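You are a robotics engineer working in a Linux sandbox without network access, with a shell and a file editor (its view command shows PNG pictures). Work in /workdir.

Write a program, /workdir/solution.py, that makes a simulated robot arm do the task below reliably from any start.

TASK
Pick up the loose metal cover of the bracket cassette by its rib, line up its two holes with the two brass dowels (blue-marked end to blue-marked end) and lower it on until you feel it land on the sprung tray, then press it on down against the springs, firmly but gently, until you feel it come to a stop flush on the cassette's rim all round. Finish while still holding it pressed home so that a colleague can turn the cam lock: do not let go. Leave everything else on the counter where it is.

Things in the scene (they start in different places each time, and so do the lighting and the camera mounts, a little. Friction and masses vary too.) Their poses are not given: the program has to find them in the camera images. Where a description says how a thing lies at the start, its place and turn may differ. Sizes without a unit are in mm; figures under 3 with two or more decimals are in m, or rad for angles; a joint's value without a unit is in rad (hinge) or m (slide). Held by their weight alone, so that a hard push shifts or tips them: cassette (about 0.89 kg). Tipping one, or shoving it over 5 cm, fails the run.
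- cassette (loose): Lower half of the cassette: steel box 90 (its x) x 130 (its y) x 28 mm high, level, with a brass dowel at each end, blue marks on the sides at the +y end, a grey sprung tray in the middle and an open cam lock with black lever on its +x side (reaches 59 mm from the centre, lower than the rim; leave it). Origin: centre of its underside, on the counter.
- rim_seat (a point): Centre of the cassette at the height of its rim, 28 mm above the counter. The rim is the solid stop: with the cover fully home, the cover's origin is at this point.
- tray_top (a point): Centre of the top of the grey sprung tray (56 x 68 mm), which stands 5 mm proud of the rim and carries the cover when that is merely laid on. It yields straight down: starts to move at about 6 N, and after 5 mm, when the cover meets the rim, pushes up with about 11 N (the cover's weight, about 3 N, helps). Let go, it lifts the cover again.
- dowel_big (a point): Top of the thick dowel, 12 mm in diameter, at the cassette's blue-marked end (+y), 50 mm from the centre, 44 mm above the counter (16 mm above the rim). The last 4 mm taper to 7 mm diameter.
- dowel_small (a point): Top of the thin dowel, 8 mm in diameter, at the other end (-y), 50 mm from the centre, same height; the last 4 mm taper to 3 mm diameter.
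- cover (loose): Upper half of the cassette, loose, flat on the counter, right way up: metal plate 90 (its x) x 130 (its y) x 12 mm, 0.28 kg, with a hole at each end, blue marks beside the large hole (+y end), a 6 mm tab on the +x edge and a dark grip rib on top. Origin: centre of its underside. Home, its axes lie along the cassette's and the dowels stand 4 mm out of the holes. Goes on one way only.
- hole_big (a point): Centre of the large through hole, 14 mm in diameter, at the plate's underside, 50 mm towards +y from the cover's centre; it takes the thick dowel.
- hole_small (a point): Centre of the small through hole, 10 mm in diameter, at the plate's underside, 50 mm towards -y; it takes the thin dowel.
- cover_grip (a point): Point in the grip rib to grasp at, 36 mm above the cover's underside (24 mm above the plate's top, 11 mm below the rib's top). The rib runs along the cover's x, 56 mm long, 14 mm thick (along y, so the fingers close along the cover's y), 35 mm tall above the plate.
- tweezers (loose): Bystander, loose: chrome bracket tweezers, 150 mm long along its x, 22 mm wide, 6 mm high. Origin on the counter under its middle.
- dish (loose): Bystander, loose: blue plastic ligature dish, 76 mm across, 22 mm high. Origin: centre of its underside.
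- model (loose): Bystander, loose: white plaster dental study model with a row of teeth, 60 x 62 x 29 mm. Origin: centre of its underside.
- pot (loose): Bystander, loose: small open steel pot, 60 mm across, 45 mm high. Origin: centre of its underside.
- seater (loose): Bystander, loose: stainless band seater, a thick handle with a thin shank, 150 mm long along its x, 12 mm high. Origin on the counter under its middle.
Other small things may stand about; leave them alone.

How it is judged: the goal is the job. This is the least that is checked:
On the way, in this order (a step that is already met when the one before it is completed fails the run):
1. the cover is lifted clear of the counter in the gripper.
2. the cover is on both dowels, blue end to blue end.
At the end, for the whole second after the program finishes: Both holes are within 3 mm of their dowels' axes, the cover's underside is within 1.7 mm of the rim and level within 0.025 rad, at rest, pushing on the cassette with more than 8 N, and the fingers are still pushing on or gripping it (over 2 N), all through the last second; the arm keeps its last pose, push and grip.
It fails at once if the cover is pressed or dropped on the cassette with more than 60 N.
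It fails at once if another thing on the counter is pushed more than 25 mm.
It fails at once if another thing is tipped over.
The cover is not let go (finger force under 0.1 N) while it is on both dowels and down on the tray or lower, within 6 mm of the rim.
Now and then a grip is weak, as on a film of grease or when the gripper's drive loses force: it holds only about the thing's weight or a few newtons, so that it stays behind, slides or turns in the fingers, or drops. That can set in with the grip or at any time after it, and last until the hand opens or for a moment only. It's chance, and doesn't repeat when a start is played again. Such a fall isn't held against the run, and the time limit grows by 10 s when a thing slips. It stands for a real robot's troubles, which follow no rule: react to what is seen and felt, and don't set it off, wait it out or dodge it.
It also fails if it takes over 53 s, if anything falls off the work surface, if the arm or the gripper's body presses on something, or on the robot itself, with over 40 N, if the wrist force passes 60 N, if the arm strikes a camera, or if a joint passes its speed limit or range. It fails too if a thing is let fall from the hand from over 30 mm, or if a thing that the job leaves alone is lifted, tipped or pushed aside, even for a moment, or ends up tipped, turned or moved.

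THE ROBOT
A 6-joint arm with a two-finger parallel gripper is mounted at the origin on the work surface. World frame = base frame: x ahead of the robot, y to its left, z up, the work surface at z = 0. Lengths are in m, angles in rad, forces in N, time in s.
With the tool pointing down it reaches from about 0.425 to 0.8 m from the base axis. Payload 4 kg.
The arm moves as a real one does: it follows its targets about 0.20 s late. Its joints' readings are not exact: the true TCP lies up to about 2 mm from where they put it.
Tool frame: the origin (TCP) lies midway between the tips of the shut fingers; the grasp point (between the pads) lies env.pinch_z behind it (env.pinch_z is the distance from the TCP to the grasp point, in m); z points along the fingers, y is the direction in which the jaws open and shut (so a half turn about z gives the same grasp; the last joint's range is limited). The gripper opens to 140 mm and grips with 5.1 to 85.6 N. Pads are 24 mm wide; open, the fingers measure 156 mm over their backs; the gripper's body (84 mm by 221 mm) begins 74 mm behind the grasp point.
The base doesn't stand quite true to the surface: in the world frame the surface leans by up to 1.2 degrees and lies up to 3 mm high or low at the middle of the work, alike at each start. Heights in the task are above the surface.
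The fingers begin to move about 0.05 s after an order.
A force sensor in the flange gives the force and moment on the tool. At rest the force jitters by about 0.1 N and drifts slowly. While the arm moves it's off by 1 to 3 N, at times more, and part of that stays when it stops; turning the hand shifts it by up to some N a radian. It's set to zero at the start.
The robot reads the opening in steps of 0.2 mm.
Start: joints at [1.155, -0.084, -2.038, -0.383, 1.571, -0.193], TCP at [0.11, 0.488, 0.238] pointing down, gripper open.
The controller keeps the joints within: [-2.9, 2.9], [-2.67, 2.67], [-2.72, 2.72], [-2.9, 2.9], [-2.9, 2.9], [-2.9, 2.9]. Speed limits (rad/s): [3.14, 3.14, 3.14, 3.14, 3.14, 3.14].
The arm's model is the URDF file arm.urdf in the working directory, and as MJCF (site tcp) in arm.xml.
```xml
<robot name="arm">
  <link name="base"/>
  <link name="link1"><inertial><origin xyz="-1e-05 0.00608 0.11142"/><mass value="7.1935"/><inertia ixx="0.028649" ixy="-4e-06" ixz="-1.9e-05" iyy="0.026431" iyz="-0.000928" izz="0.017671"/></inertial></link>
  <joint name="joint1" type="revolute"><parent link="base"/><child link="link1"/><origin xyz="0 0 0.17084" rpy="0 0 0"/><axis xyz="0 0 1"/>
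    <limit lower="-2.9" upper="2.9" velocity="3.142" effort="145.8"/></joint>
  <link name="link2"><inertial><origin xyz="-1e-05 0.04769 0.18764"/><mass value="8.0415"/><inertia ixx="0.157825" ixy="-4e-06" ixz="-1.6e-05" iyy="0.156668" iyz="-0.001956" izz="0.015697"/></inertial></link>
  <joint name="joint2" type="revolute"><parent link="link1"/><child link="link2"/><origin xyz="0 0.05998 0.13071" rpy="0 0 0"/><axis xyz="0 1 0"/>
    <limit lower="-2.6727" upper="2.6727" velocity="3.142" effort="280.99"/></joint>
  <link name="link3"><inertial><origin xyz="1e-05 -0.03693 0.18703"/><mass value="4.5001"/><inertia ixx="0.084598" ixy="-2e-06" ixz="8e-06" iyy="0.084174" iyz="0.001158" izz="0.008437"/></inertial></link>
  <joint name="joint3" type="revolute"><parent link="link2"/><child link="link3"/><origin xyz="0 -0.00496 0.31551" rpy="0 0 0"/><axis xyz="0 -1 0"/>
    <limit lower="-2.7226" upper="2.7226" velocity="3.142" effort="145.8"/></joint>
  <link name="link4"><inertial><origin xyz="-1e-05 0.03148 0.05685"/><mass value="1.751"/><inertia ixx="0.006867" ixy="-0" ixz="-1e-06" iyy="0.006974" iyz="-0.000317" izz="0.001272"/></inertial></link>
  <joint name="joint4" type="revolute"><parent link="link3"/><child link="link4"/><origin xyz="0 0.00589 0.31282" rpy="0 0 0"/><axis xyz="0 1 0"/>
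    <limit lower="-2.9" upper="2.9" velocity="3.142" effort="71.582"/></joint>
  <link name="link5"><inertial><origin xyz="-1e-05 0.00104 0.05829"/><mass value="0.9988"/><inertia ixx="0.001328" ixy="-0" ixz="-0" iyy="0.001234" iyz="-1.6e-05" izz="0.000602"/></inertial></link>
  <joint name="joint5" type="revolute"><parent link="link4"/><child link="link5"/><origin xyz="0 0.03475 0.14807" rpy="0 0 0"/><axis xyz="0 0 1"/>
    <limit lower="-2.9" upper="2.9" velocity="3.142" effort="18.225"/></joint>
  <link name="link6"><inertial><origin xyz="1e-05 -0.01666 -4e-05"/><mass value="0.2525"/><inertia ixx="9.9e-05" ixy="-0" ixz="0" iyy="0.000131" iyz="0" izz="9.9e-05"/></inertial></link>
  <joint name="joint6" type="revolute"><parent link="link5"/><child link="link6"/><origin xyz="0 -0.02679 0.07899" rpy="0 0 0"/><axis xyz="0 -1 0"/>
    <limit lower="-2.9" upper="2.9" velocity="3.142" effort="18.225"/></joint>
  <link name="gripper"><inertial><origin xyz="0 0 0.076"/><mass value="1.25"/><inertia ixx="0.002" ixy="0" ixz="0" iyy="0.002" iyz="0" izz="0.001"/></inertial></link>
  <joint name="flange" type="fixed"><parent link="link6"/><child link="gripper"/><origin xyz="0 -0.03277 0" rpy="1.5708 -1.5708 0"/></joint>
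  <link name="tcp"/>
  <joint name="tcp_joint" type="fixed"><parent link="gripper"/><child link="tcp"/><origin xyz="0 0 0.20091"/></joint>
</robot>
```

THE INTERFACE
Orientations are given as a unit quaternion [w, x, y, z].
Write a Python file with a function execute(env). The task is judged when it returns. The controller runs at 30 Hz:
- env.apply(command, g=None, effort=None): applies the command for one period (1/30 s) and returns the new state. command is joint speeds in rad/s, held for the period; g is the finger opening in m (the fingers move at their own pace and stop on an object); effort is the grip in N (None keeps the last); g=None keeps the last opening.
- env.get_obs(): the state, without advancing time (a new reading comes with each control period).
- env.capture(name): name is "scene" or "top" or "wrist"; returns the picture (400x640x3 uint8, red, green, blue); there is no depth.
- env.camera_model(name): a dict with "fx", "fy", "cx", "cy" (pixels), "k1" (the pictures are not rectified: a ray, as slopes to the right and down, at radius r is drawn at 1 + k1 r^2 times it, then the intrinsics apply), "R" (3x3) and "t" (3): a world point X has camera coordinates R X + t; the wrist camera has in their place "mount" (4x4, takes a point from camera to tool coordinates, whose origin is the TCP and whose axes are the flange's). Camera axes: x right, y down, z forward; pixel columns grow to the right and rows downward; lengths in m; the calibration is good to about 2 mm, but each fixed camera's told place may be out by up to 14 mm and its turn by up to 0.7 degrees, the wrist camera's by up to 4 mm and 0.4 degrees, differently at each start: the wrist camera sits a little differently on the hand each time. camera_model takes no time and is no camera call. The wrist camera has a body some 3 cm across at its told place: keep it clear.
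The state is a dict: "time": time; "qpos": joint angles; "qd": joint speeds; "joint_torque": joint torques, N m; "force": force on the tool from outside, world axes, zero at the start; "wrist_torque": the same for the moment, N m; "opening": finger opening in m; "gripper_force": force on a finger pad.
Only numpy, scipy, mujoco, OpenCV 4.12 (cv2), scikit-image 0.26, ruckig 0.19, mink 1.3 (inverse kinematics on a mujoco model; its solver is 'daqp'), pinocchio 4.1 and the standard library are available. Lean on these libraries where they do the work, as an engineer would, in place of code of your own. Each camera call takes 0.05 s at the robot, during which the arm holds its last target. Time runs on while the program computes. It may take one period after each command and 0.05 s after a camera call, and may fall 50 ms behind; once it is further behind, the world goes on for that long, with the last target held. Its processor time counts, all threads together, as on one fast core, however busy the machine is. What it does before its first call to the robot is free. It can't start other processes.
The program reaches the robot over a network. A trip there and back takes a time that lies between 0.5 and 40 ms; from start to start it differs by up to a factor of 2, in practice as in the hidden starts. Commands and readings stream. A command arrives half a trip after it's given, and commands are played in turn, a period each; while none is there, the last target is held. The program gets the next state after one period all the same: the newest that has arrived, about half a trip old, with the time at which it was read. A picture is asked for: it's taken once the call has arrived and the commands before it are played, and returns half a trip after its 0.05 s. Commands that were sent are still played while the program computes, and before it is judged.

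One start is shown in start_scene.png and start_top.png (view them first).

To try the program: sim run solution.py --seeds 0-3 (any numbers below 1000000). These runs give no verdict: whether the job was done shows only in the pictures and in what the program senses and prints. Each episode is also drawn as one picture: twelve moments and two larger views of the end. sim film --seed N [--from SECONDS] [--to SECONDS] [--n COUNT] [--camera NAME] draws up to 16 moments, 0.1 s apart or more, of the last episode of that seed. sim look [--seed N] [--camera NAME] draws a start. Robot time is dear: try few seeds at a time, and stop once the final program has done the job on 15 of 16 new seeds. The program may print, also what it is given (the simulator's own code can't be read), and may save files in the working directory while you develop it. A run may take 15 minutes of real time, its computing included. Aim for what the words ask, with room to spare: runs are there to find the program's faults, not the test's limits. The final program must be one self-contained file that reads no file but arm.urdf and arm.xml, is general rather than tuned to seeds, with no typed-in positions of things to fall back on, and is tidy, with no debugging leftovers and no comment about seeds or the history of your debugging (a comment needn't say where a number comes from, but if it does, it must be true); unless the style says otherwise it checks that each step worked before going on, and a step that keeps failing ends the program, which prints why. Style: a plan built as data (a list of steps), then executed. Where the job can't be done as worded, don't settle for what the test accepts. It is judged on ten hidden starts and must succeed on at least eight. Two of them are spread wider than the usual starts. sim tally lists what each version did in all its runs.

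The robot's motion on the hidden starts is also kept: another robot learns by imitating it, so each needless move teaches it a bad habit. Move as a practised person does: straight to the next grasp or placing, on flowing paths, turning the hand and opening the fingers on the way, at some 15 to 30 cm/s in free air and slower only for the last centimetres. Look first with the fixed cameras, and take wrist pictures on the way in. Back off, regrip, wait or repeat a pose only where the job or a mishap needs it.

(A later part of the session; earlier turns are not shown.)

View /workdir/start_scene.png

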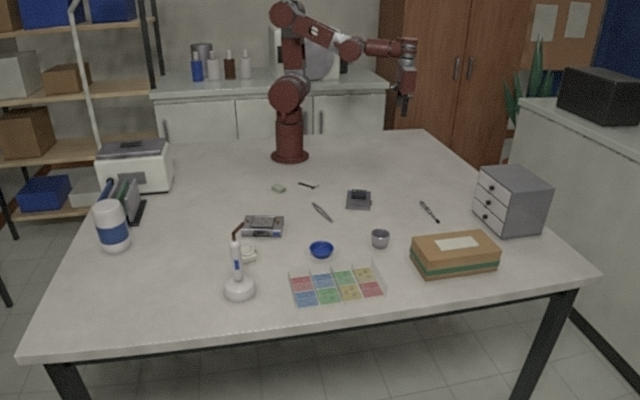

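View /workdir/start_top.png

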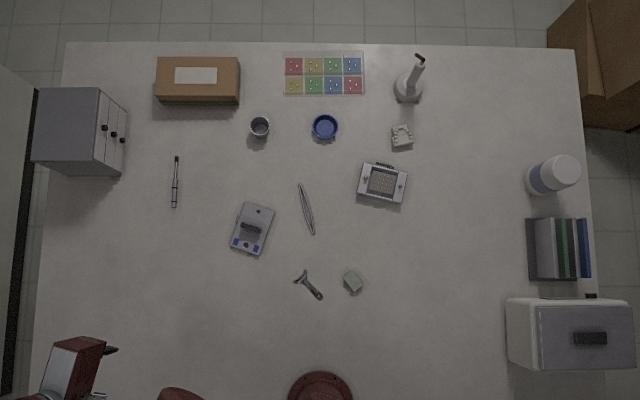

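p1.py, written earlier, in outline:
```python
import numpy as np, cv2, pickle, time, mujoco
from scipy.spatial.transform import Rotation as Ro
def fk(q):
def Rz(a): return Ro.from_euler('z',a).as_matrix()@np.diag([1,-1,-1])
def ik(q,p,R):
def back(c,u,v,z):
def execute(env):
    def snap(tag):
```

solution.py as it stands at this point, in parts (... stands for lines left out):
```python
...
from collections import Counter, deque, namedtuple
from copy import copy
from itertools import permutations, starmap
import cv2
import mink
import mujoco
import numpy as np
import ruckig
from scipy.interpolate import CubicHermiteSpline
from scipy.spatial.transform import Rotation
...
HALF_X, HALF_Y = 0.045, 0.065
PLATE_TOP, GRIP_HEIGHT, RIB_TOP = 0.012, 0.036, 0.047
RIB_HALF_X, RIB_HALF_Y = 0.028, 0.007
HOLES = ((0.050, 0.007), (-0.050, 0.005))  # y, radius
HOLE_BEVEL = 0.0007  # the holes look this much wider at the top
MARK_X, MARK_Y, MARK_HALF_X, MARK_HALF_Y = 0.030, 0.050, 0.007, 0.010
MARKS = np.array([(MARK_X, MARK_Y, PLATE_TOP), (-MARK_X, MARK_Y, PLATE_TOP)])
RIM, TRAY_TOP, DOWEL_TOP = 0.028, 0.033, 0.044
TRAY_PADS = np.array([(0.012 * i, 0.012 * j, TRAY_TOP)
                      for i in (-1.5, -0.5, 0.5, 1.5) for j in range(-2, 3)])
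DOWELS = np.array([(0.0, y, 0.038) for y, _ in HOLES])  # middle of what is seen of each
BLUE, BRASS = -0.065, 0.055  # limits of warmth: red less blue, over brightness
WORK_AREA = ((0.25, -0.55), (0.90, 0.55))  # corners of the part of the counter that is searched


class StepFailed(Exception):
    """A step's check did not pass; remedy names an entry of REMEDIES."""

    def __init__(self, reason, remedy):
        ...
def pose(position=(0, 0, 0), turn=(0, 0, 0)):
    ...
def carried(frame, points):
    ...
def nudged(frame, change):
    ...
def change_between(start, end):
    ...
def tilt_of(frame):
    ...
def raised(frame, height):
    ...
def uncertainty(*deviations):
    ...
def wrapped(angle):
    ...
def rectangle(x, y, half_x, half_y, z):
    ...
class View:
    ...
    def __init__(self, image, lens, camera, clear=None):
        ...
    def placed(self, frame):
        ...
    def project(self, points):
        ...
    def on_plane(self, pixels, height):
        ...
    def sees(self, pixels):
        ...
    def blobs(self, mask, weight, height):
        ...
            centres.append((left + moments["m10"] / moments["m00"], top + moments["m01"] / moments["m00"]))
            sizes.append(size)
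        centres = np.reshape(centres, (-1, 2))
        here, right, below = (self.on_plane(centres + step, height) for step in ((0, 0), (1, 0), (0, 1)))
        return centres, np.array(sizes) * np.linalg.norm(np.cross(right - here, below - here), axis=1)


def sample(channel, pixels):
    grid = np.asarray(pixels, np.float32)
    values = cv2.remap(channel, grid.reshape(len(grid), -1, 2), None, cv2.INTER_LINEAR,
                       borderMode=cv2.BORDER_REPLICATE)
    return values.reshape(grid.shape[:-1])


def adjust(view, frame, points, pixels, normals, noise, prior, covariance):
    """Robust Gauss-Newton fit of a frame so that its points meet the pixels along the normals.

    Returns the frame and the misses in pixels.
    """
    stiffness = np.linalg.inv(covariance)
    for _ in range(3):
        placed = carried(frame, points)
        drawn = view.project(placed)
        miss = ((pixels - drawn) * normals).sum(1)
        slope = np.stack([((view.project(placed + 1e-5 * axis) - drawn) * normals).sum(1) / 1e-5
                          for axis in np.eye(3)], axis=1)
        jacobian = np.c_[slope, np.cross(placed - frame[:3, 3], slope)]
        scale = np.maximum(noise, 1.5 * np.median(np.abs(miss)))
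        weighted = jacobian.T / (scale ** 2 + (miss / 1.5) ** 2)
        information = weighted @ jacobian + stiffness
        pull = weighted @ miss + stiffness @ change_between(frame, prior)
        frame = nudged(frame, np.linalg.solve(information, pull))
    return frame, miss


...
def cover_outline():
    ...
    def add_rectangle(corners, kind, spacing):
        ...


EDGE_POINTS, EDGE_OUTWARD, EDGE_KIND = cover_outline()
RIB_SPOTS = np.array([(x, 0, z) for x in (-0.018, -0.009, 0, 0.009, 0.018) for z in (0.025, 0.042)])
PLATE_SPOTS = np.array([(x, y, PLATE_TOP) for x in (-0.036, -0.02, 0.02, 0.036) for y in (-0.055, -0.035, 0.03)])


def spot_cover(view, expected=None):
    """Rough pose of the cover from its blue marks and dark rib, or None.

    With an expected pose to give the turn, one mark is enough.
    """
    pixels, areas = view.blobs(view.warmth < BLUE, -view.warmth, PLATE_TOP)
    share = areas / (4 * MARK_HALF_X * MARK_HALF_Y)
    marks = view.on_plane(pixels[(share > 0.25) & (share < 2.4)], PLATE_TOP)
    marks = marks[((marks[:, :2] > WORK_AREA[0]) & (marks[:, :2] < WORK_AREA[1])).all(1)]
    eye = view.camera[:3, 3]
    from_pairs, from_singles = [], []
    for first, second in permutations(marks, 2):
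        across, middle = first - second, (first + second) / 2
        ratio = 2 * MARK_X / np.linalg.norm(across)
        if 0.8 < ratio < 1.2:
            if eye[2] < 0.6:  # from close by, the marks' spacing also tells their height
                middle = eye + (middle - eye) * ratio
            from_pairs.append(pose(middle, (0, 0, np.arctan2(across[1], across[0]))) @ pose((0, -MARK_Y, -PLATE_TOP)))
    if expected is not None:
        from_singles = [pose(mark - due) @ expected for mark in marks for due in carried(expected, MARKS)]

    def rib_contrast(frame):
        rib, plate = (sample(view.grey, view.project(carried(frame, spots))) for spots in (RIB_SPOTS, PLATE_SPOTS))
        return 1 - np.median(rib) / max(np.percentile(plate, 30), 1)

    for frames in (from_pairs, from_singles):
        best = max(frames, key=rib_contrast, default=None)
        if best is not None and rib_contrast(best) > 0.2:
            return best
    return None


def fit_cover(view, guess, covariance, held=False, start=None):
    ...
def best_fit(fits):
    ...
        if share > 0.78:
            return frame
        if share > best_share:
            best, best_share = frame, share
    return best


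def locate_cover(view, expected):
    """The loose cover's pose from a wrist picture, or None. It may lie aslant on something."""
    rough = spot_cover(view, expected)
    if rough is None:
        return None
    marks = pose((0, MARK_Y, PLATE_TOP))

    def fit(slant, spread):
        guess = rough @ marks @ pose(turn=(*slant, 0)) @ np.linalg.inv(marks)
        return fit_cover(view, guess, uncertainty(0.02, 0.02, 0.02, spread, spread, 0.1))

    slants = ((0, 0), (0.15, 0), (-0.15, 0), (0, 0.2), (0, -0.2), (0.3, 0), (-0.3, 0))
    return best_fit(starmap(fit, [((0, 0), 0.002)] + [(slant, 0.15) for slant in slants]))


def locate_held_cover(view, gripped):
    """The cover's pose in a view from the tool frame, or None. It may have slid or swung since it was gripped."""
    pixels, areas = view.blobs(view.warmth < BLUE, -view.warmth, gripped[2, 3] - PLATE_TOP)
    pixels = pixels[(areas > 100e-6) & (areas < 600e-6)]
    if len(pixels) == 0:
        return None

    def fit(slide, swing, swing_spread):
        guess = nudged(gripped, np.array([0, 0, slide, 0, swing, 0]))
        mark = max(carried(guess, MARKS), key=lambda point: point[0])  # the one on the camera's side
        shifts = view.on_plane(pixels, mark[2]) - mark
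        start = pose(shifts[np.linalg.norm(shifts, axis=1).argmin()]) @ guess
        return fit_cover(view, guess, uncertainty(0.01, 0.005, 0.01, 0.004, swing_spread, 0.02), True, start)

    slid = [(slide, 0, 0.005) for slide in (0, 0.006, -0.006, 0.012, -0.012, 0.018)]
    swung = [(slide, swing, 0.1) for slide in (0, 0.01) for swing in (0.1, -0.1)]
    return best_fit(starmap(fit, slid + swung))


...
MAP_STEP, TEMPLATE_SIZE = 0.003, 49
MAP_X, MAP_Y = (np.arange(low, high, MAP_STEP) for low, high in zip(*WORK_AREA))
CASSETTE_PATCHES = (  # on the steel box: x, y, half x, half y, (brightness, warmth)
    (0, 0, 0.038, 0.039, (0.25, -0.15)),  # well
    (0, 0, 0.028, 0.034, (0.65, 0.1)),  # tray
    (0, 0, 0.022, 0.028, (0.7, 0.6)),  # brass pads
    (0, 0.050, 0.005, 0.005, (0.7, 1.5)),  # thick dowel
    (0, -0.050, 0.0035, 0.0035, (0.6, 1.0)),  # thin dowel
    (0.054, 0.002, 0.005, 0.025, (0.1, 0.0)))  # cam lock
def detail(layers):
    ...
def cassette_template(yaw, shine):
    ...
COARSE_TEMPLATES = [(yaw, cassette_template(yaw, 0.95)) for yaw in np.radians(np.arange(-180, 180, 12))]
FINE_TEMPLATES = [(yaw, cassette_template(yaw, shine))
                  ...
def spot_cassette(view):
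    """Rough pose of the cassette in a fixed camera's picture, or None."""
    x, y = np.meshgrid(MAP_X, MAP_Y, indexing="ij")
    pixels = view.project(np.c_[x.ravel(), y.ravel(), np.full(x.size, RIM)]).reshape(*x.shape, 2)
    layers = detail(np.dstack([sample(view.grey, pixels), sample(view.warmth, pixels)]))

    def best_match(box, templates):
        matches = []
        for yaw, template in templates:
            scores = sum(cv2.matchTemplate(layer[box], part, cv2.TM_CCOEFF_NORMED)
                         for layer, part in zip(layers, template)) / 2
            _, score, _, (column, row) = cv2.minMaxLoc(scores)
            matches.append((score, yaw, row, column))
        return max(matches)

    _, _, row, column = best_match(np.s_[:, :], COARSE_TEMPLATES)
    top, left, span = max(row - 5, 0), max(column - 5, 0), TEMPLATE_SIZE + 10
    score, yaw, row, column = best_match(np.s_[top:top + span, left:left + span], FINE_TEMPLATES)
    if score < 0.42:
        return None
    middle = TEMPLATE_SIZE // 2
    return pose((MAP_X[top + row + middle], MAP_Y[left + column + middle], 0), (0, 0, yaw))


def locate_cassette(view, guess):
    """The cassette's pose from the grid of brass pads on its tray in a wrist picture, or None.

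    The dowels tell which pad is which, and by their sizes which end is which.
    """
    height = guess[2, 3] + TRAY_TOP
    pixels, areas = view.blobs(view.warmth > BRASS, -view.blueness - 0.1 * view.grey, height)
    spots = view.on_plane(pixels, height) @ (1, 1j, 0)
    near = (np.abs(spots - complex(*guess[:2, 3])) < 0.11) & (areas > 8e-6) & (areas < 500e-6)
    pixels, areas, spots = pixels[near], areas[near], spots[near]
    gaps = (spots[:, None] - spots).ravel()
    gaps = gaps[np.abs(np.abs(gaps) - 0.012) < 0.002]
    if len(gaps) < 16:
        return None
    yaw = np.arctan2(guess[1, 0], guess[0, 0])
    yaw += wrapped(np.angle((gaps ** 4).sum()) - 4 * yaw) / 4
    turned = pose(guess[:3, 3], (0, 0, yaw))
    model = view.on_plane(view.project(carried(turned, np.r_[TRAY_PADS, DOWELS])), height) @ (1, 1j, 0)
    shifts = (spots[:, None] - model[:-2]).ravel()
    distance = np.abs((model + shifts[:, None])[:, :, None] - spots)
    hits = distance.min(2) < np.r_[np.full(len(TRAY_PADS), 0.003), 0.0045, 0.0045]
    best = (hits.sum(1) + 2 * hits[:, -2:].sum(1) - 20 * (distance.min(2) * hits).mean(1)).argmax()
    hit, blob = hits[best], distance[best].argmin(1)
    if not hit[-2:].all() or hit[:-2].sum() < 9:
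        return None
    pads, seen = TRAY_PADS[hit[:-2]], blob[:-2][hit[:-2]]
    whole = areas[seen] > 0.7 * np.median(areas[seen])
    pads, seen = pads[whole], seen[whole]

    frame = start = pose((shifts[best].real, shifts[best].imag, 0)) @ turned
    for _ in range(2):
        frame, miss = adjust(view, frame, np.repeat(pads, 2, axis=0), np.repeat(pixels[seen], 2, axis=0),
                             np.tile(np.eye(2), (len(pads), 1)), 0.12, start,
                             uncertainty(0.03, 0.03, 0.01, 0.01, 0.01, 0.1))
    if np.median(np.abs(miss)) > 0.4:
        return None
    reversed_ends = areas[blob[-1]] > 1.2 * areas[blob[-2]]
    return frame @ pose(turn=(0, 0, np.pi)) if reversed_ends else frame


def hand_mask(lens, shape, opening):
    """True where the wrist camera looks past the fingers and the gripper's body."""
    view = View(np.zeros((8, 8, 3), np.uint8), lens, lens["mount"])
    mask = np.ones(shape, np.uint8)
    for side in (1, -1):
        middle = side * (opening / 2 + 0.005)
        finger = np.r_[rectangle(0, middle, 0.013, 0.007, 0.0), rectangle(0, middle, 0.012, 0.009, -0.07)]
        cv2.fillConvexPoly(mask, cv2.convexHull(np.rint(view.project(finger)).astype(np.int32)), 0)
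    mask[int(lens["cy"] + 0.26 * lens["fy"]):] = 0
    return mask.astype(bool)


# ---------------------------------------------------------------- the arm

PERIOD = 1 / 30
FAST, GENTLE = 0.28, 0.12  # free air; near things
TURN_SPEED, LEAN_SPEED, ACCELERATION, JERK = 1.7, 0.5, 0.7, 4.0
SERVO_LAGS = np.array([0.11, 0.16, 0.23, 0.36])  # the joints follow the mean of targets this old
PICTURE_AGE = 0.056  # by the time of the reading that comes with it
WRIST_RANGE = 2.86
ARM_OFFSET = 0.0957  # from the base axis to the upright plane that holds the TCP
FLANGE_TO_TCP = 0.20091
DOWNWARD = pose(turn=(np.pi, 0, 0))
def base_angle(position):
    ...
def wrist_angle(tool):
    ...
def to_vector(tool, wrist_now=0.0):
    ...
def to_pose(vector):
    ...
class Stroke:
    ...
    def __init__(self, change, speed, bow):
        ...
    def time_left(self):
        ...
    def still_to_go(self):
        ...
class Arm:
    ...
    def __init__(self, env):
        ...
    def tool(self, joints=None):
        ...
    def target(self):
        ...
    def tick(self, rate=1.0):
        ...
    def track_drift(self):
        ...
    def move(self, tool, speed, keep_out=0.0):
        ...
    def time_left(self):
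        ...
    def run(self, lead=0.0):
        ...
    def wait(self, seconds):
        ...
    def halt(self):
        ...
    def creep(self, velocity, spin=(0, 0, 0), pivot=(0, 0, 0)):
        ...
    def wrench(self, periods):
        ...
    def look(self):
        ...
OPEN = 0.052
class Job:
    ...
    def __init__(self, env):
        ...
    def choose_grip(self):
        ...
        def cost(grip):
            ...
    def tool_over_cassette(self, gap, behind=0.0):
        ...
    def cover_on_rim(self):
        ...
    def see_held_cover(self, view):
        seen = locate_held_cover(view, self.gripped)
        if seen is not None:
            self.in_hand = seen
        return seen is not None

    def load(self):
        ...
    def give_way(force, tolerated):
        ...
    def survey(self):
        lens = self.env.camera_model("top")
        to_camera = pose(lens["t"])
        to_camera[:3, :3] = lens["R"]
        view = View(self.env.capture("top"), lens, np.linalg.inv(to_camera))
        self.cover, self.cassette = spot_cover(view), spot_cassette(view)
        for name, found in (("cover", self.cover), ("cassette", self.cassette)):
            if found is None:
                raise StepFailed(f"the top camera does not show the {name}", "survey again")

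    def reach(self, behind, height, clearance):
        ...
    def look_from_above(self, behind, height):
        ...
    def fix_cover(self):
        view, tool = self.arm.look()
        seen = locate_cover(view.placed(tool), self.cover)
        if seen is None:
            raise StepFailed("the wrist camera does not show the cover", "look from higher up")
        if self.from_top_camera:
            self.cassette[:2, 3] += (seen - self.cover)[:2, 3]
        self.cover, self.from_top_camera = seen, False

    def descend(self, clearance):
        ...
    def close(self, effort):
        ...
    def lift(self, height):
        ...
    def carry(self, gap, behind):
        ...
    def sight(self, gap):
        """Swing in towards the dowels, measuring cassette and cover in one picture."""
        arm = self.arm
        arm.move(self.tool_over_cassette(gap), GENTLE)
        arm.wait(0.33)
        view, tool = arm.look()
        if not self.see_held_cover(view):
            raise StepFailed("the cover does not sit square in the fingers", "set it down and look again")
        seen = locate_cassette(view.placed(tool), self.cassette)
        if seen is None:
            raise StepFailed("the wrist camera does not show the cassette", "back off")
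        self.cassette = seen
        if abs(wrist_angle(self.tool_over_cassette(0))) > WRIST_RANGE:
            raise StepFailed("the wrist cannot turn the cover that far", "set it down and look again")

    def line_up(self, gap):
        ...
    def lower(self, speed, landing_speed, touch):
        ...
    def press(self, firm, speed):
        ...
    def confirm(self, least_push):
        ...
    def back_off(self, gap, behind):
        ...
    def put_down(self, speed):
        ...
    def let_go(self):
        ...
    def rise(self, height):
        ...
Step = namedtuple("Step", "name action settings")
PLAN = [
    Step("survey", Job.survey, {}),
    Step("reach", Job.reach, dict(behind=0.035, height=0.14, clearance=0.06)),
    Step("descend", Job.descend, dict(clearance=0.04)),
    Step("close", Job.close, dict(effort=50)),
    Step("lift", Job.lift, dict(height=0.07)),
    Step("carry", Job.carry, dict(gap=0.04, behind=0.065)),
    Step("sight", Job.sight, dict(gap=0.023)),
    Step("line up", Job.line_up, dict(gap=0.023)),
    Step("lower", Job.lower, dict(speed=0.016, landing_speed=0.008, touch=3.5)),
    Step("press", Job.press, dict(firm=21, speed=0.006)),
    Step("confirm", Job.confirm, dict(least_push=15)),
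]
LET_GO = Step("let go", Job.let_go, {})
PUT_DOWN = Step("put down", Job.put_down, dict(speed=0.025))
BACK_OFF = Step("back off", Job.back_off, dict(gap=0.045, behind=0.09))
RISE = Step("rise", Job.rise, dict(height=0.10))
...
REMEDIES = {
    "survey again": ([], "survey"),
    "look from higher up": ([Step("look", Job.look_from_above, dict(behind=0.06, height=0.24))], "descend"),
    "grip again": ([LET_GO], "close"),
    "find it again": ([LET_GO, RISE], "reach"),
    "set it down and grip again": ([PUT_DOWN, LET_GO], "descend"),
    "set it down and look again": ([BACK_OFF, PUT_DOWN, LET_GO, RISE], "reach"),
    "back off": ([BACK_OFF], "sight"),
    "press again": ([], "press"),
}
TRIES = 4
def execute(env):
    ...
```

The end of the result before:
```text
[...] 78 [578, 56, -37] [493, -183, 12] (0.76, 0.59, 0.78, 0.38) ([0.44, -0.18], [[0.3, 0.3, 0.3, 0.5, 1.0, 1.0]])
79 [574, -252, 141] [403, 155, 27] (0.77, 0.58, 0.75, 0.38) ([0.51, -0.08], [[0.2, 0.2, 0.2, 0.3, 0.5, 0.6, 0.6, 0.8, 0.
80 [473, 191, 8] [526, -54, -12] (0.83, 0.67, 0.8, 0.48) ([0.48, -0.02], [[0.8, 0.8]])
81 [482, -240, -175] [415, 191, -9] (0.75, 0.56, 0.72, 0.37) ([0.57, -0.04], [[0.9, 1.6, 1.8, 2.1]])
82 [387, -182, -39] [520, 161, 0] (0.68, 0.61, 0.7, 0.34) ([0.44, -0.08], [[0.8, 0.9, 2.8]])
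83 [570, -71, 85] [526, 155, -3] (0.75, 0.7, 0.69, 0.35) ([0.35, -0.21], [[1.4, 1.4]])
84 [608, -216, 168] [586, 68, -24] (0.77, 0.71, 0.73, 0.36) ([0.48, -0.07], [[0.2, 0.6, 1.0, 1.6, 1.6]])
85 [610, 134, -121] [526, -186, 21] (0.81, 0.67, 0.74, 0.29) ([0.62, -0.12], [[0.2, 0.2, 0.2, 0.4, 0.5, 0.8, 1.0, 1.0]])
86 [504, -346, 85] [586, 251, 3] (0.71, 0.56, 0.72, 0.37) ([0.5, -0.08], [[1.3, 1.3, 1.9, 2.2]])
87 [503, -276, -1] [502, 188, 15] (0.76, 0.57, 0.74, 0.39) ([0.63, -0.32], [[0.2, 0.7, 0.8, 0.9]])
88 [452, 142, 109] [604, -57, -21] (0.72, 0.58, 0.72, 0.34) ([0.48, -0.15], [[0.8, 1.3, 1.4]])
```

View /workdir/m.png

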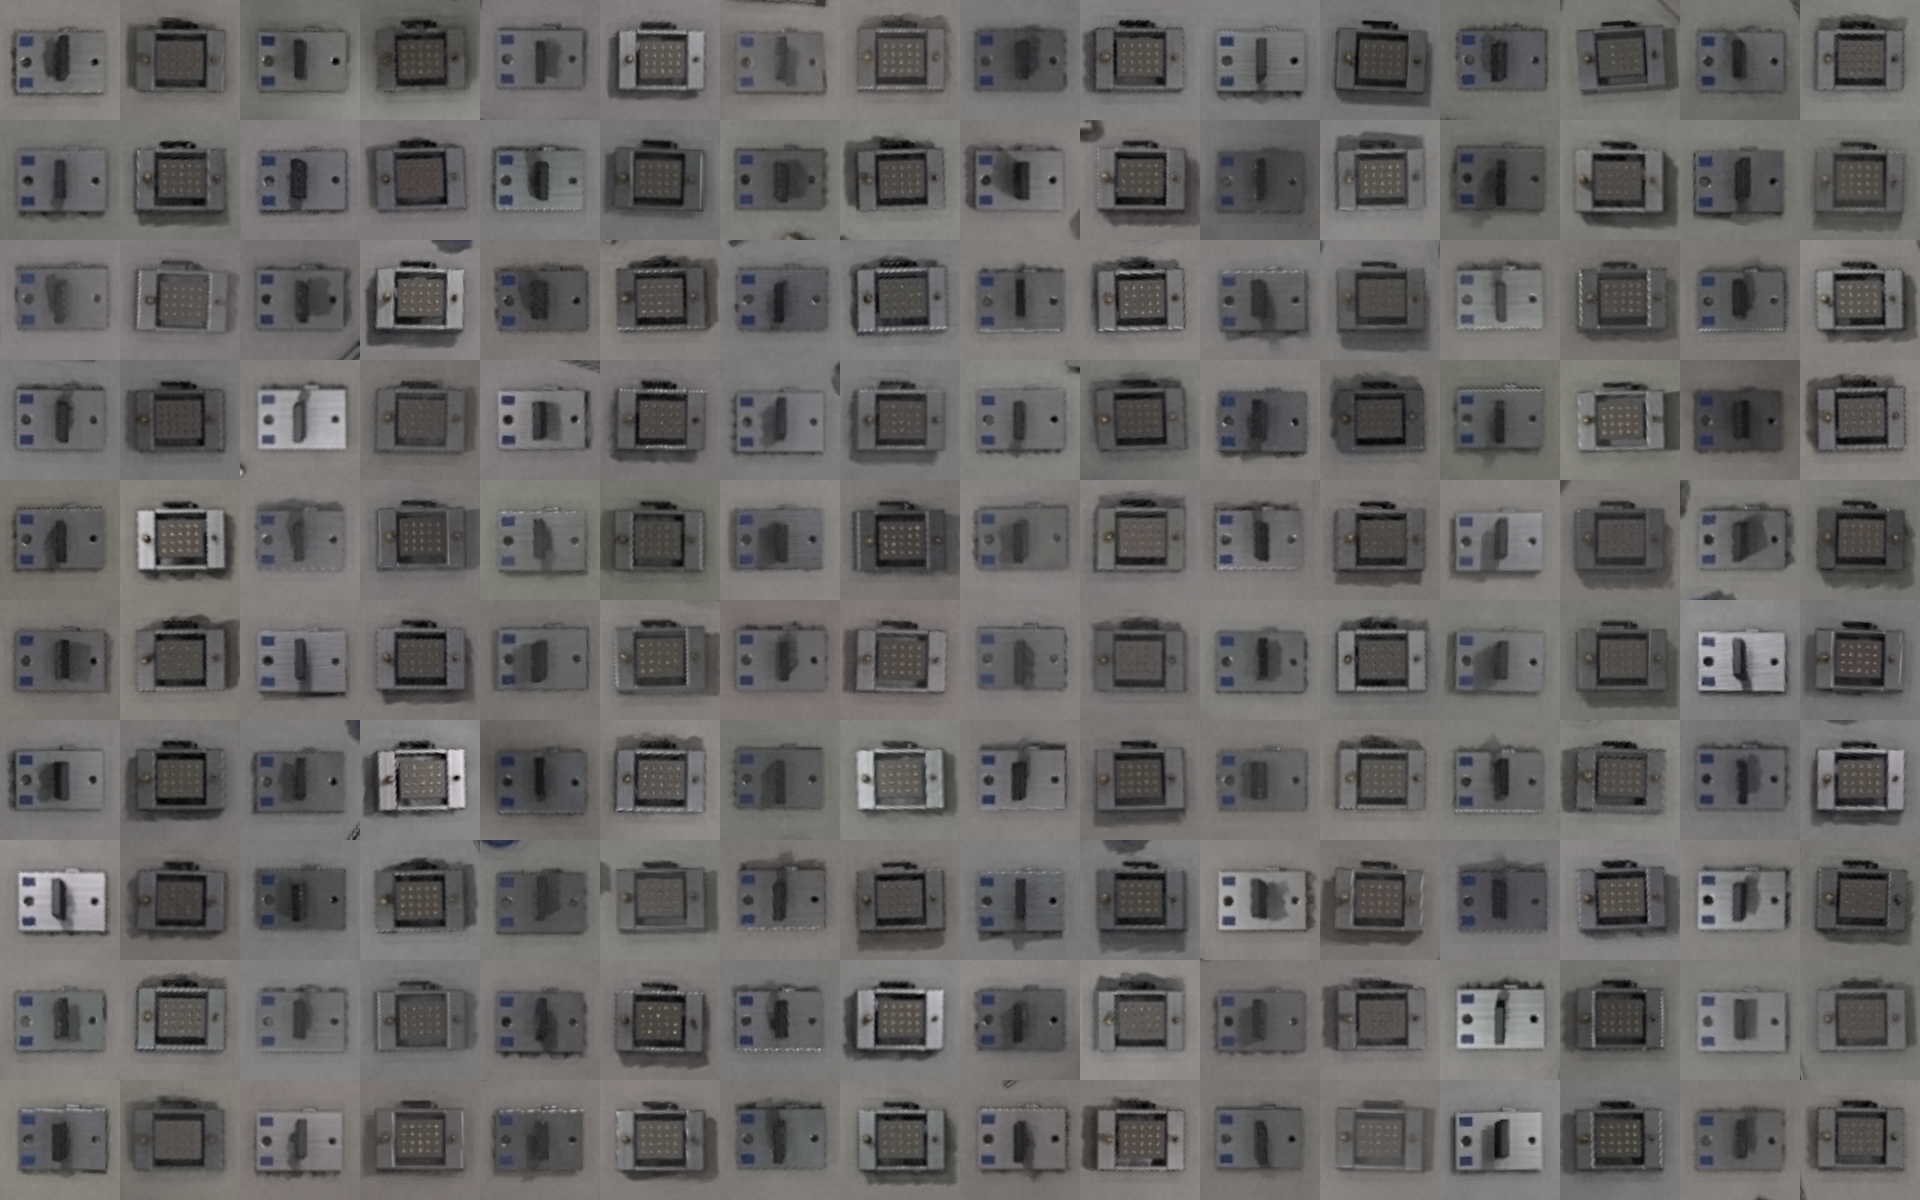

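```bash
cd /workdir; python - <<'E'
exec(open('ed.py').read())
rep("BLUE, BRASS = -0.065, 0.055  # limits of warmth: red less blue, over brightness\n","\n# Limits of warmth (red less blue, over brightness), tried in turn to suit the light.\nBLUE_LIMITS, BRASS_LIMITS = (-0.07, -0.11, -0.04), (0.055, 0.035, 0.085)\n")
rep("def spot_cover(view, expected=None):","def spot_cover(view, blue, expected=None):")
rep("view.warmth < BLUE, -view.warmth, PLATE_TOP","view.warmth < blue, -view.warmth, PLATE_TOP")
rep("def locate_cover(view, expected):","def locate_cover(view, blue, expected):")
rep("spot_cover(view, expected)","spot_cover(view, blue, expected)")
rep("def locate_held_cover(view, gripped):","def locate_held_cover(view, blue, gripped):")
rep("view.warmth < BLUE, -view.warmth, gripped","view.warmth < blue, -view.warmth, gripped")
rep("def locate_cassette(view, guess):","def locate_cassette(view, brass, guess):")
rep("view.warmth > BRASS","view.warmth > brass")
rep("locate_held_cover(view, self.gripped)","first_found(locate_held_cover, view, BLUE_LIMITS, self.gripped)")
rep("spot_cover(view), spot_cassette(view)","first_found(spot_cover, view, BLUE_LIMITS), spot_cassette(view)")
rep("locate_cover(view.placed(tool), self.cover)","first_found(locate_cover, view.placed(tool), BLUE_LIMITS, self.cover)")
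rep("locate_cassette(view.placed(tool), self.cassette)","first_found(locate_cassette, view.placed(tool), BRASS_LIMITS, self.cassette)")
rep("def adjust(",'''def first_found(finder, view, limits, *hints):
    """What the finder sees with the first colour limit that works, or None."""
    poses = (finder(view, limit, *hints) for limit in limits)
    return next((found for found in poses if found is not None), None)


def adjust(''')
rep("score < 0.42","score < 0.5")
i=s.index("def hand_mask");j=s.index("# ---------------------------------------------------------------- the arm");hm=s[i:j];s=s[:i]+s[j:]
rep("def sample(channel",hm+"def sample(channel")
save()
E
cat > t6.py <<'E'
import pickle,glob
exec(open('solution.py').read())
from p1 import fk
for f in sorted(glob.glob('d/run_*')):
  L,P=pickle.load(open(f,'rb'))
  for st,n,a,b,im,cm,cov,cas,ih in P:
    if st!='sight': continue
    v=View(im,cm,cm['mount'],hand_mask(cm,im.shape[:2],b['opening']));p,R=fk(b['qpos']);T=pose(p);T[:3,:3]=R
    r=[locate_cassette(v.placed(T),k,cas) for k in (.02,.035,.055,.07,.085,.11)]
    g=pose((0,0,.026),(0,0,0 if ih[0,0]>0 else np.pi))@DOWNWARD
    print(f[6:11],[None if x is None else (int(x[0,0]>0),round(float(np.linalg.norm(x[:3,3]-r[2][:3,3])*1e3),2)) for x in r],[locate_held_cover(v,k,g) is not None for k in (-.04,-.07,-.11,-.14)],round(float(((np.linalg.inv(T)@r[2])[0,3])*1e3)))
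E
python t6.py; sed -n '/the arm$/,$p' solution.py
```

```text
10849 [(1, 0.12), (1, 0.12), (1, 0.0), (1, 0.05), (1, 0.3), None] [True, True, True, False] 57
19491 [(1, 0.25), (1, 0.25), (1, 0.0), (1, 0.32), None, None] [True, True, False, False] 63
5067. [(1, 0.02), (1, 0.02), (1, 0.0), (1, 0.05), (1, 0.04), None] [True, True, True, True] 57
72476 [(1, 0.06), (1, 0.06), (1, 0.0), (1, 0.11), (1, 0.31), (1, 0.92)] [True, True, True, True] 60
78656 [(1, 0.05), (1, 0.05), (1, 0.0), (1, 0.15), (1, 0.2), None] [True, True, True, True] 66
81535 [(1, 0.02), (1, 0.02), (1, 0.0), (1, 0.12), (1, 0.44), None] [True, True, True, True] 71
84475 [(1, 0.05), (1, 0.09), (1, 0.0), (1, 0.23), (1, 0.08), None] [True, True, True, True] 66
90926 [(1, 0.09), (1, 0.05), (1, 0.0), (1, 0.07), (1, 0.43), (1, 0.57)] [True, True, True, True] 63
90926 [(1, 0.21), (1, 0.07), (1, 0.0), (1, 0.17), (1, 0.35), (1, 0.65)] [True, True, True, True] 65
93665 [(1, 0.15), (1, 0.16), (1, 0.0), (1, 0.14), (1, 0.06), None] [True, True, True, True] 61
93665 [(1, 0.14), (1, 0.15), (1, 0.0), (1, 0.24), (1, 0.22), None] [True, True, True, True] 82
94291 [(1, 0.1), (1, 0.09), (1, 0.0), (1, 0.25), (1, 0.18), None] [True, True, True, True] 58
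# ---------------------------------------------------------------- the arm

PERIOD = 1 / 30
FAST, GENTLE = 0.28, 0.12  # free air; near things
TURN_SPEED, LEAN_SPEED, ACCELERATION, JERK = 1.7, 0.5, 0.7, 4.0
SERVO_LAGS = np.array([0.11, 0.16, 0.23, 0.36])  # the joints follow the mean of targets this old
PICTURE_AGE = 0.056  # by the time of the reading that comes with it
WRIST_RANGE = 2.86
ARM_OFFSET = 0.0957  # from the base axis to the upright plane that holds the TCP
FLANGE_TO_TCP = 0.20091
DOWNWARD = pose(turn=(np.pi, 0, 0))


def base_angle(position):
    return np.arctan2(position[1], position[0]) - np.arcsin(ARM_OFFSET / np.hypot(*position[:2]))


def wrist_angle(tool):
    """The last joint's angle for a tool pose that points about downward."""
    return wrapped(base_angle(tool[:3, 3]) - np.arctan2(tool[1, 0], tool[0, 0]))


def to_vector(tool, wrist_now=0.0):
    """Position, lean about x and y, and yaw, with the nearest yaw that the wrist can take."""
    lean = np.cross((0, 0, 1), -tool[:3, 2])
    lean /= np.sinc(tilt_of(tool) / np.pi)
    wrist = wrist_angle(nudged(tool, np.r_[0, 0, 0, -lean]))
    if abs(wrist) > np.pi - 0.1 and abs(wrist_now) > 2:  # out of range either way round: stay on this side
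        wrist = wrist_now + wrapped(wrist - wrist_now)
    return np.r_[tool[:3, 3], lean[:2], base_angle(tool[:3, 3]) - np.clip(wrist, -WRIST_RANGE, WRIST_RANGE)]


def to_pose(vector):
    return pose(vector[:3], (*vector[3:5], 0)) @ pose(turn=(0, 0, vector[5])) @ DOWNWARD


class Stroke:
    """One smooth move. Strokes that overlap in time add up, which rounds the corners between them."""

    def __init__(self, change, speed, bow):
        self.change, self.bow, self.time = change, bow, 0.0
        self.length = max(np.hypot(np.linalg.norm(change[:3]), 3 * np.linalg.norm(bow)), 1e-4,
                          abs(change[5]) * speed / TURN_SPEED, np.hypot(*change[3:5]) * speed / LEAN_SPEED)
        request = ruckig.InputParameter(1)
        request.target_position = [self.length]
        request.max_velocity, request.max_acceleration, request.max_jerk = [speed], [ACCELERATION], [JERK]
        self.profile = ruckig.Trajectory(1)
        ruckig.Ruckig(1).calculate(request, self.profile)

    @property
    def time_left(self):
        return self.profile.duration - self.time

    def still_to_go(self):
        done = self.profile.at_time(self.time)[0][0] / self.length
        return (1 - done) * self.change - 4 * done * (1 - done) * np.r_[self.bow, 0, 0, 0]


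class Arm:
    """Streams Cartesian strokes to the joints and keeps the newest readings."""

    def __init__(self, env):
        model = mujoco.MjModel.from_xml_path("arm.xml")
        self.solver, self.reader = mink.Configuration(model), mink.Configuration(model)
        self.task = mink.FrameTask("tcp", "site", position_cost=1.0, orientation_cost=0.3)
        self.limits = [mink.ConfigurationLimit(model, min_distance_from_limits=0.02)]
        self.env, self.state = env, env.get_obs()
        self.lens = env.camera_model("wrist")
        self.solver.update(self.state["qpos"])
        self.goal, self.strokes = to_vector(self.tool()), []
        self.sent = deque([(self.state["time"], self.state["qpos"].copy())], maxlen=20)
        self.drift = np.zeros(6)  # where the joints settle, less what they were told
        self.wrenches = deque(maxlen=8)
        self.opening, self.effort = None, None
        self.holding = self.touching = False
        self.last_held = None  # the joints when the cover was last felt between the fingers

    def tool(self, joints=None):
        self.reader.update(self.state["qpos"] if joints is None else joints)
        return self.reader.get_transform_frame_to_world("tcp", "site").as_matrix()

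    def target(self):
        return self.goal - sum(stroke.still_to_go() for stroke in self.strokes)

    def tick(self, rate=1.0):
        """Run one control period."""
        for stroke in self.strokes:
            stroke.time += rate * PERIOD
        self.strokes = [stroke for stroke in self.strokes if stroke.time_left > 0]
        target = self.target()
        base = base_angle(target)
        target[5] = np.clip(target[5], base - WRIST_RANGE, base + WRIST_RANGE)
        self.task.set_target(mink.SE3.from_matrix(to_pose(target)))
        for _ in range(2):
            speeds = mink.solve_ik(self.solver, [self.task], PERIOD, "daqp", damping=1e-6, limits=self.limits)
            self.solver.integrate_inplace(speeds, PERIOD)
        previous = self.sent[-1][1]
        command = np.clip((self.solver.q - self.drift - previous) / PERIOD, -2.6, 2.6)
        self.state = self.env.apply(command, self.opening, self.effort)
        self.sent.append((self.state["time"], previous + command * PERIOD))
        self.wrenches.append(np.r_[self.state["force"], self.state["wrist_torque"]])
        if not self.touching:
            self.track_drift()
        if self.holding and self.state["opening"] < RIB_HALF_Y:
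            self.holding = False
            raise StepFailed("the cover slipped out of the fingers", "find it again")
        if self.holding:
            self.last_held = self.state["qpos"]

    def track_drift(self):
        times, targets = map(np.array, zip(*self.sent))
        expected = [np.interp(times[-1] - SERVO_LAGS, times, joint).mean() for joint in targets.T]
        gain = 0.07 / (1 + (self.state["qd"] / 0.06) ** 2)
        self.drift += gain * (self.state["qpos"] - expected - self.drift)

    def move(self, tool, speed, keep_out=0.0):
        """Begin a stroke to the pose, bowed if need be to stay keep_out from the base."""
        goal = to_vector(tool, base_angle(self.goal) - self.goal[5])
        middle = (self.goal[:3] + goal[:3]) / 2 * (1, 1, 0)
        bow = middle * max(0.0, keep_out / np.linalg.norm(middle) - 1)
        self.strokes.append(Stroke(goal - self.goal, speed, bow))
        self.goal = goal

    def time_left(self):
        return max((stroke.time_left for stroke in self.strokes), default=0.0)

    def run(self, lead=0.0):
        """Play the strokes until only lead seconds of them are left."""
        while self.time_left() > lead:
            self.tick()

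    def wait(self, seconds):
        """Play the strokes for that long."""
        for _ in range(round(seconds / PERIOD)):
            self.tick()

    def halt(self):
        for rate in np.linspace(0.9, 0, 7) if self.strokes else ():
            self.tick(rate)
        self.goal, self.strokes = self.target(), []

    def creep(self, velocity, spin=(0, 0, 0), pivot=(0, 0, 0)):
        """Run one period with the goal moving at the velocity and turning about the pivot."""
        velocity = velocity + np.cross(spin, self.goal[:3] - pivot)
        self.goal = self.goal + PERIOD * np.r_[velocity, spin]
        self.tick()

    def wrench(self, periods):
        return np.mean(list(self.wrenches)[-periods:], axis=0)

    def look(self):
        """A wrist picture as a view from the tool frame, and the tool's pose when it was taken."""
        before = self.env.get_obs()
        image = self.env.capture("wrist")
        after = self.state = self.env.get_obs()
        self.sent.append((after["time"], self.sent[-1][1]))
        joints = CubicHermiteSpline(*([before[key], after[key]] for key in ("time", "qpos", "qd")))
        view = View(image, self.lens, self.lens["mount"], hand_mask(self.lens, image.shape[:2], after["opening"]))
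        return view, self.tool(joints(max(before["time"], after["time"] - PICTURE_AGE)))


# ---------------------------------------------------------------- the job

OPEN = 0.052


class Job:
    """What is known of the parts, and the actions that the plan's steps name."""

    def __init__(self, env):
        self.env, self.arm = env, Arm(env)
        self.cover = self.cassette = None  # in the world
        self.from_top_camera = True  # both poses still carry that camera's error
        self.grip = None  # the tool's intended pose on the cover
        self.gripped = self.in_hand = None  # the cover's pose in the tool frame: at the grip, and as last seen
        self.unloaded = None  # the wrench with the cover hanging free

    def choose_grip(self):
        """Of the two ways round to take the rib, the one the wrist can follow with less turning."""
        now = wrist_angle(self.arm.tool())

        def cost(grip):
            pick, place = wrist_angle(self.cover @ grip), wrist_angle(self.cassette @ grip)
            askew = max(0.0, abs(pick) - WRIST_RANGE)  # the closing jaws square up this much
            out_of_range = abs(place) > WRIST_RANGE - 0.1
            return abs(pick - now) + abs(place - pick) + 25 * askew + 1000 * out_of_range

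        height = GRIP_HEIGHT - self.env.pinch_z
        self.grip = min((pose((0, 0, height), (0, 0, turn)) @ DOWNWARD for turn in (0, np.pi)), key=cost)

    def tool_over_cassette(self, gap, behind=0.0):
        """The tool pose that holds the cover gap above the rim, drawn back from the camera's side."""
        return self.cassette @ pose((0, 0, RIM + gap)) @ np.linalg.inv(self.in_hand) @ pose((-behind, 0, 0))

    def cover_on_rim(self):
        """The cover's pose relative to its home."""
        return np.linalg.inv(self.cassette @ pose((0, 0, RIM))) @ self.arm.tool() @ self.in_hand

    def see_held_cover(self, view):
        seen = first_found(locate_held_cover, view, BLUE_LIMITS, self.gripped)
        if seen is not None:
            self.in_hand = seen
        return seen is not None

    def load(self):
        """Force on the cover and moment about the middle of its underside, in world axes."""
        force, moment = np.split(self.arm.wrench(2) - self.unloaded, 2)
        tool = self.arm.tool()
        centre, flange = carried(tool, [self.in_hand[:3, 3], (0, 0, -FLANGE_TO_TCP)])
        return force, moment + np.cross(flange - centre, force), centre

    @staticmethod
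    def give_way(force, tolerated):
        """Sideways velocity that eases a load on the dowels."""
        size = np.hypot(*force[:2])
        return force * (1, 1, 0) * np.clip(0.0006 * (size - tolerated), 0, 0.004) / max(size, 1e-6)

    def survey(self):
        lens = self.env.camera_model("top")
        to_camera = pose(lens["t"])
        to_camera[:3, :3] = lens["R"]
        view = View(self.env.capture("top"), lens, np.linalg.inv(to_camera))
        self.cover, self.cassette = first_found(spot_cover, view, BLUE_LIMITS), spot_cassette(view)
        for name, found in (("cover", self.cover), ("cassette", self.cassette)):
            if found is None:
                raise StepFailed(f"the top camera does not show the {name}", "survey again")

    def reach(self, behind, height, clearance):
        """Go to the cover, opening the fingers, and fix its pose from the wrist camera on the way down."""
        arm = self.arm
        self.choose_grip()
        arm.opening = OPEN
        grasp = self.cover @ self.grip
        arm.move(raised(grasp @ pose((-behind, 0, 0)), height), FAST, keep_out=0.45)
        arm.run(lead=0.45)
        arm.move(raised(grasp, clearance), FAST)
        arm.wait(0.4)
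        self.fix_cover()

    def look_from_above(self, behind, height):
        self.arm.move(raised(self.cover @ self.grip @ pose((-behind, 0, 0)), height), FAST)
        self.arm.run()
        self.fix_cover()

    def fix_cover(self):
        view, tool = self.arm.look()
        seen = first_found(locate_cover, view.placed(tool), BLUE_LIMITS, self.cover)
        if seen is None:
            raise StepFailed("the wrist camera does not show the cover", "look from higher up")
        if self.from_top_camera:
            self.cassette[:2, 3] += (seen - self.cover)[:2, 3]
        self.cover, self.from_top_camera = seen, False

    def descend(self, clearance):
        """Bring the open fingers down over the rib."""
        arm = self.arm
        self.choose_grip()
        grasp = self.cover @ self.grip
        if np.linalg.norm(arm.goal[:3] - grasp[:3, 3]) > 0.03:
            arm.move(grasp @ pose((0, 0, -clearance)), FAST)
            arm.run(lead=0.25)
        arm.move(grasp, GENTLE)
        free = arm.wrench(8)[2]
        for _ in range(90):
            arm.tick()
            if arm.wrench(2)[2] - free > 10:
                raise StepFailed("the fingers met something above the rib", "find it again")
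            if np.linalg.norm(arm.tool()[:3, 3] - grasp[:3, 3]) < 0.004:
                return
        raise StepFailed("the arm did not get to the rib", "find it again")

    def close(self, effort):
        arm = self.arm
        arm.opening, arm.effort = 0.0, effort
        firm = 0
        for _ in range(27):
            arm.tick()
            on_rib = abs(arm.state["opening"] - 2 * RIB_HALF_Y) < 0.002
            firm = firm + 1 if on_rib and arm.state["gripper_force"] > 0.6 * effort else 0
            if firm == 3:
                along, _, depth = (np.linalg.inv(arm.tool()) @ self.cover)[:3, 3]
                self.gripped = self.in_hand = np.linalg.inv(self.grip)
                self.in_hand[:3, 3] = along, 0, depth
                arm.holding = True
                return
        if on_rib:
            raise StepFailed("the grip is weak", "grip again")
        raise StepFailed("the fingers did not close on the rib", "find it again")

    def lift(self, height):
        """Lift the cover clear of the counter, feeling whether the grip holds."""
        arm = self.arm
        arm.move(raised(to_pose(arm.goal), height), FAST)
        while arm.time_left() > 0.3:
            arm.tick()
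            if arm.state["gripper_force"] < 0.3 * arm.effort:
                raise StepFailed("the grip went weak", "set it down and grip again")

    def carry(self, gap, behind):
        """Check that the cover came along, and carry it to where it does not yet hide the dowels."""
        arm = self.arm
        arm.move(self.tool_over_cassette(gap, behind), FAST)
        arm.wait(0.15)
        if not self.see_held_cover(arm.look()[0]) or self.in_hand[2, 3] > self.gripped[2, 3] + 0.006:
            raise StepFailed("the cover slides in the fingers", "set it down and grip again")
        arm.run(lead=0.25)

    def sight(self, gap):
        """Swing in towards the dowels, measuring cassette and cover in one picture."""
        arm = self.arm
        arm.move(self.tool_over_cassette(gap), GENTLE)
        arm.wait(0.33)
        view, tool = arm.look()
        if not self.see_held_cover(view):
            raise StepFailed("the cover does not sit square in the fingers", "set it down and look again")
        seen = first_found(locate_cassette, view.placed(tool), BRASS_LIMITS, self.cassette)
        if seen is None:
            raise StepFailed("the wrist camera does not show the cassette", "back off")
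        self.cassette = seen
        if abs(wrist_angle(self.tool_over_cassette(0))) > WRIST_RANGE:
            raise StepFailed("the wrist cannot turn the cover that far", "set it down and look again")

    def line_up(self, gap):
        """Bring the holes over the dowels."""
        arm = self.arm
        arm.move(self.tool_over_cassette(gap), GENTLE)
        arm.run()
        for _ in range(45):
            if np.hypot(*self.cover_on_rim()[:2, 3]) < 0.003:
                self.unloaded = arm.wrench(4)
                return
            arm.tick()
        raise StepFailed("the arm did not settle over the dowels", "back off")

    def lower(self, speed, landing_speed, touch):
        """Lower the cover on to the dowels until it is felt to land on the tray."""
        arm, up, tray = self.arm, self.cassette[:3, 2], TRAY_TOP - RIM
        while True:
            force, _, _ = self.load()
            gap, push = self.cover_on_rim()[2, 3], force @ up
            arm.touching = gap < DOWEL_TOP - RIM
            if gap > DOWEL_TOP - RIM + 0.002 and push < 1.5:
                self.unloaded = arm.wrench(6)
            if push > touch and gap < tray + 0.003:
                return
            if push > 2.5 * touch:
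                self.see_held_cover(arm.look()[0])
                if self.cover_on_rim()[2, 3] > tray + 0.003:
                    raise StepFailed("the cover caught on a dowel", "back off")
            if gap < -0.02:
                raise StepFailed("the tray was not felt", "back off")
            pace = np.interp(gap, (tray + 0.001, tray + 0.005), (landing_speed, speed))
            arm.creep(self.give_way(force, 1.5) - up * pace * np.clip(1.2 - push / (3 * touch), 0.2, 1))

    def press(self, firm, speed):
        """Press against the springs until the cover stops on the rim, tilting it until it bears all round."""
        arm, up = self.arm, self.cassette[:3, 2]
        recent = deque(maxlen=8)
        for _ in range(360):
            force, moment, centre = self.load()
            push, tipping = force @ up, moment * (1, 1, 0)
            off_centre = np.linalg.norm(tipping) / max(push, 5.0)
            recent.append((push, centre @ up, off_centre))
            pushes, heights, off_centres = np.array(recent).T
            stopped = len(recent) == recent.maxlen and np.ptp(heights) < 0.0003
            if stopped and firm - 2 < pushes.min() and pushes.max() < firm + 12 and off_centres.max() < 0.022:
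                return
            if self.cover_on_rim()[2, 3] < -0.022:
                break
            # Pushes somewhat above firm are left alone, or the loop would hunt against the joints' friction.
            shortfall = firm - push if push < firm else min(0.0, firm + 8 - push)
            pace = np.clip(0.0006 * shortfall, -speed, speed)
            spin = 0.05 * tipping * np.clip(off_centre / 0.01 - 1, 0, 1)
            arm.creep(self.give_way(force, 7) - up * pace, spin, centre)
        raise StepFailed("the cover did not come to rest on the rim", "back off")

    def confirm(self, least_push):
        """Check by eye that the stop that was felt is the rim, and that the push holds."""
        seen = self.see_held_cover(self.arm.look()[0])
        self.arm.tick()
        place, push = self.cover_on_rim(), self.load()[0] @ self.cassette[:3, 2]
        if place[2, 3] > 0.003:
            raise StepFailed("the cover stopped short of the rim", "back off")
        if push < least_push:
            raise StepFailed("the push gave way", "press again")
        evidence = f"seen {1000 * place[2, 3]:.1f} mm from the rim" if seen else "by feel alone"
        print(f"Cover home ({evidence}), held down with {push:.1f} N.")

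    def back_off(self, gap, behind):
        """Lift the cover slowly off the dowels and draw back to where the cassette can be seen."""
        arm = self.arm
        while arm.touching:
            arm.creep(self.give_way(self.load()[0], 1.5) + 0.02 * self.cassette[:3, 2])
            arm.touching = self.cover_on_rim()[2, 3] < DOWEL_TOP - RIM + 0.002
        arm.move(raised(to_pose(arm.goal), max(0.0, gap - self.cover_on_rim()[2, 3])), GENTLE)
        arm.run(lead=0.15)
        arm.move(self.tool_over_cassette(gap, behind), GENTLE)
        arm.run()

    def put_down(self, speed):
        """Set the cover back where it was picked up, by feel."""
        arm = self.arm
        rest = self.cover @ np.linalg.inv(self.in_hand)
        if np.linalg.norm(arm.goal[:2] - rest[:2, 3]) > 0.01:
            arm.move(raised(rest, arm.goal[2] - rest[2, 3]), FAST)
            arm.run(lead=0.15)
        arm.move(raised(rest, np.clip(arm.goal[2] - rest[2, 3], 0, 0.015)), GENTLE)
        arm.run()
        free = arm.wrench(8)[2]
        while arm.wrench(2)[2] - free < 5 and arm.goal[2] > rest[2, 3]:
            arm.creep(np.array([0, 0, -speed]))
        arm.wait(0.2)  # the arm is still catching up

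    def let_go(self):
        arm = self.arm
        arm.holding, arm.touching, arm.opening = False, False, OPEN
        for _ in range(30):
            arm.tick()
            if arm.state["opening"] > 0.6 * OPEN:
                return
        raise StepFailed("the fingers do not open", "grip again")

    def rise(self, height):
        """Draw the open fingers up, and expect the cover below where it was last held."""
        arm = self.arm
        if arm.last_held is not None:
            upright = to_vector(arm.tool(arm.last_held)) * (1, 1, 1, 0, 0, 1)
            self.cover, arm.last_held = to_pose(upright) @ np.linalg.inv(self.grip), None
            self.cover[2, 3] = 0
        arm.move(raised(to_pose(arm.goal), max(0.0, height - arm.goal[2])), FAST)
        arm.run(lead=0.25)


# ---------------------------------------------------------------- the plan

Step = namedtuple("Step", "name action settings")

PLAN = [
    Step("survey", Job.survey, {}),
    Step("reach", Job.reach, dict(behind=0.035, height=0.14, clearance=0.06)),
    Step("descend", Job.descend, dict(clearance=0.04)),
    Step("close", Job.close, dict(effort=50)),
    Step("lift", Job.lift, dict(height=0.07)),
    Step("carry", Job.carry, dict(gap=0.04, behind=0.065)),
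    Step("sight", Job.sight, dict(gap=0.023)),
    Step("line up", Job.line_up, dict(gap=0.023)),
    Step("lower", Job.lower, dict(speed=0.016, landing_speed=0.008, touch=3.5)),
    Step("press", Job.press, dict(firm=21, speed=0.006)),
    Step("confirm", Job.confirm, dict(least_push=15)),
]

LET_GO = Step("let go", Job.let_go, {})
PUT_DOWN = Step("put down", Job.put_down, dict(speed=0.025))
BACK_OFF = Step("back off", Job.back_off, dict(gap=0.045, behind=0.09))
RISE = Step("rise", Job.rise, dict(height=0.10))

# What to do after a failed check: some extra steps, then the plan from the step named.
REMEDIES = {
    "survey again": ([], "survey"),
    "look from higher up": ([Step("look", Job.look_from_above, dict(behind=0.06, height=0.24))], "descend"),
    "grip again": ([LET_GO], "close"),
    "find it again": ([LET_GO, RISE], "reach"),
    "set it down and grip again": ([PUT_DOWN, LET_GO], "descend"),
    "set it down and look again": ([BACK_OFF, PUT_DOWN, LET_GO, RISE], "reach"),
    "back off": ([BACK_OFF], "sight"),
    "press again": ([], "press"),
}
TRIES = 4


def execute(env):
    job, steps, failures = Job(env), deque(PLAN), Counter()
    while steps:
        step = steps.popleft()
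        try:
            step.action(job, **step.settings)
        except StepFailed as failure:
            job.arm.halt()
            failures[step.name] += 1
            if failures[step.name] == TRIES:
                print(f"Giving up: step '{step.name}' failed {TRIES} times, last because {failure}.")
                return
            print(f"Step '{step.name}': {failure}; {failure.remedy}.")
            extra, resume = REMEDIES[failure.remedy]
            steps = deque(extra + PLAN[[planned.name for planned in PLAN].index(resume):])
```

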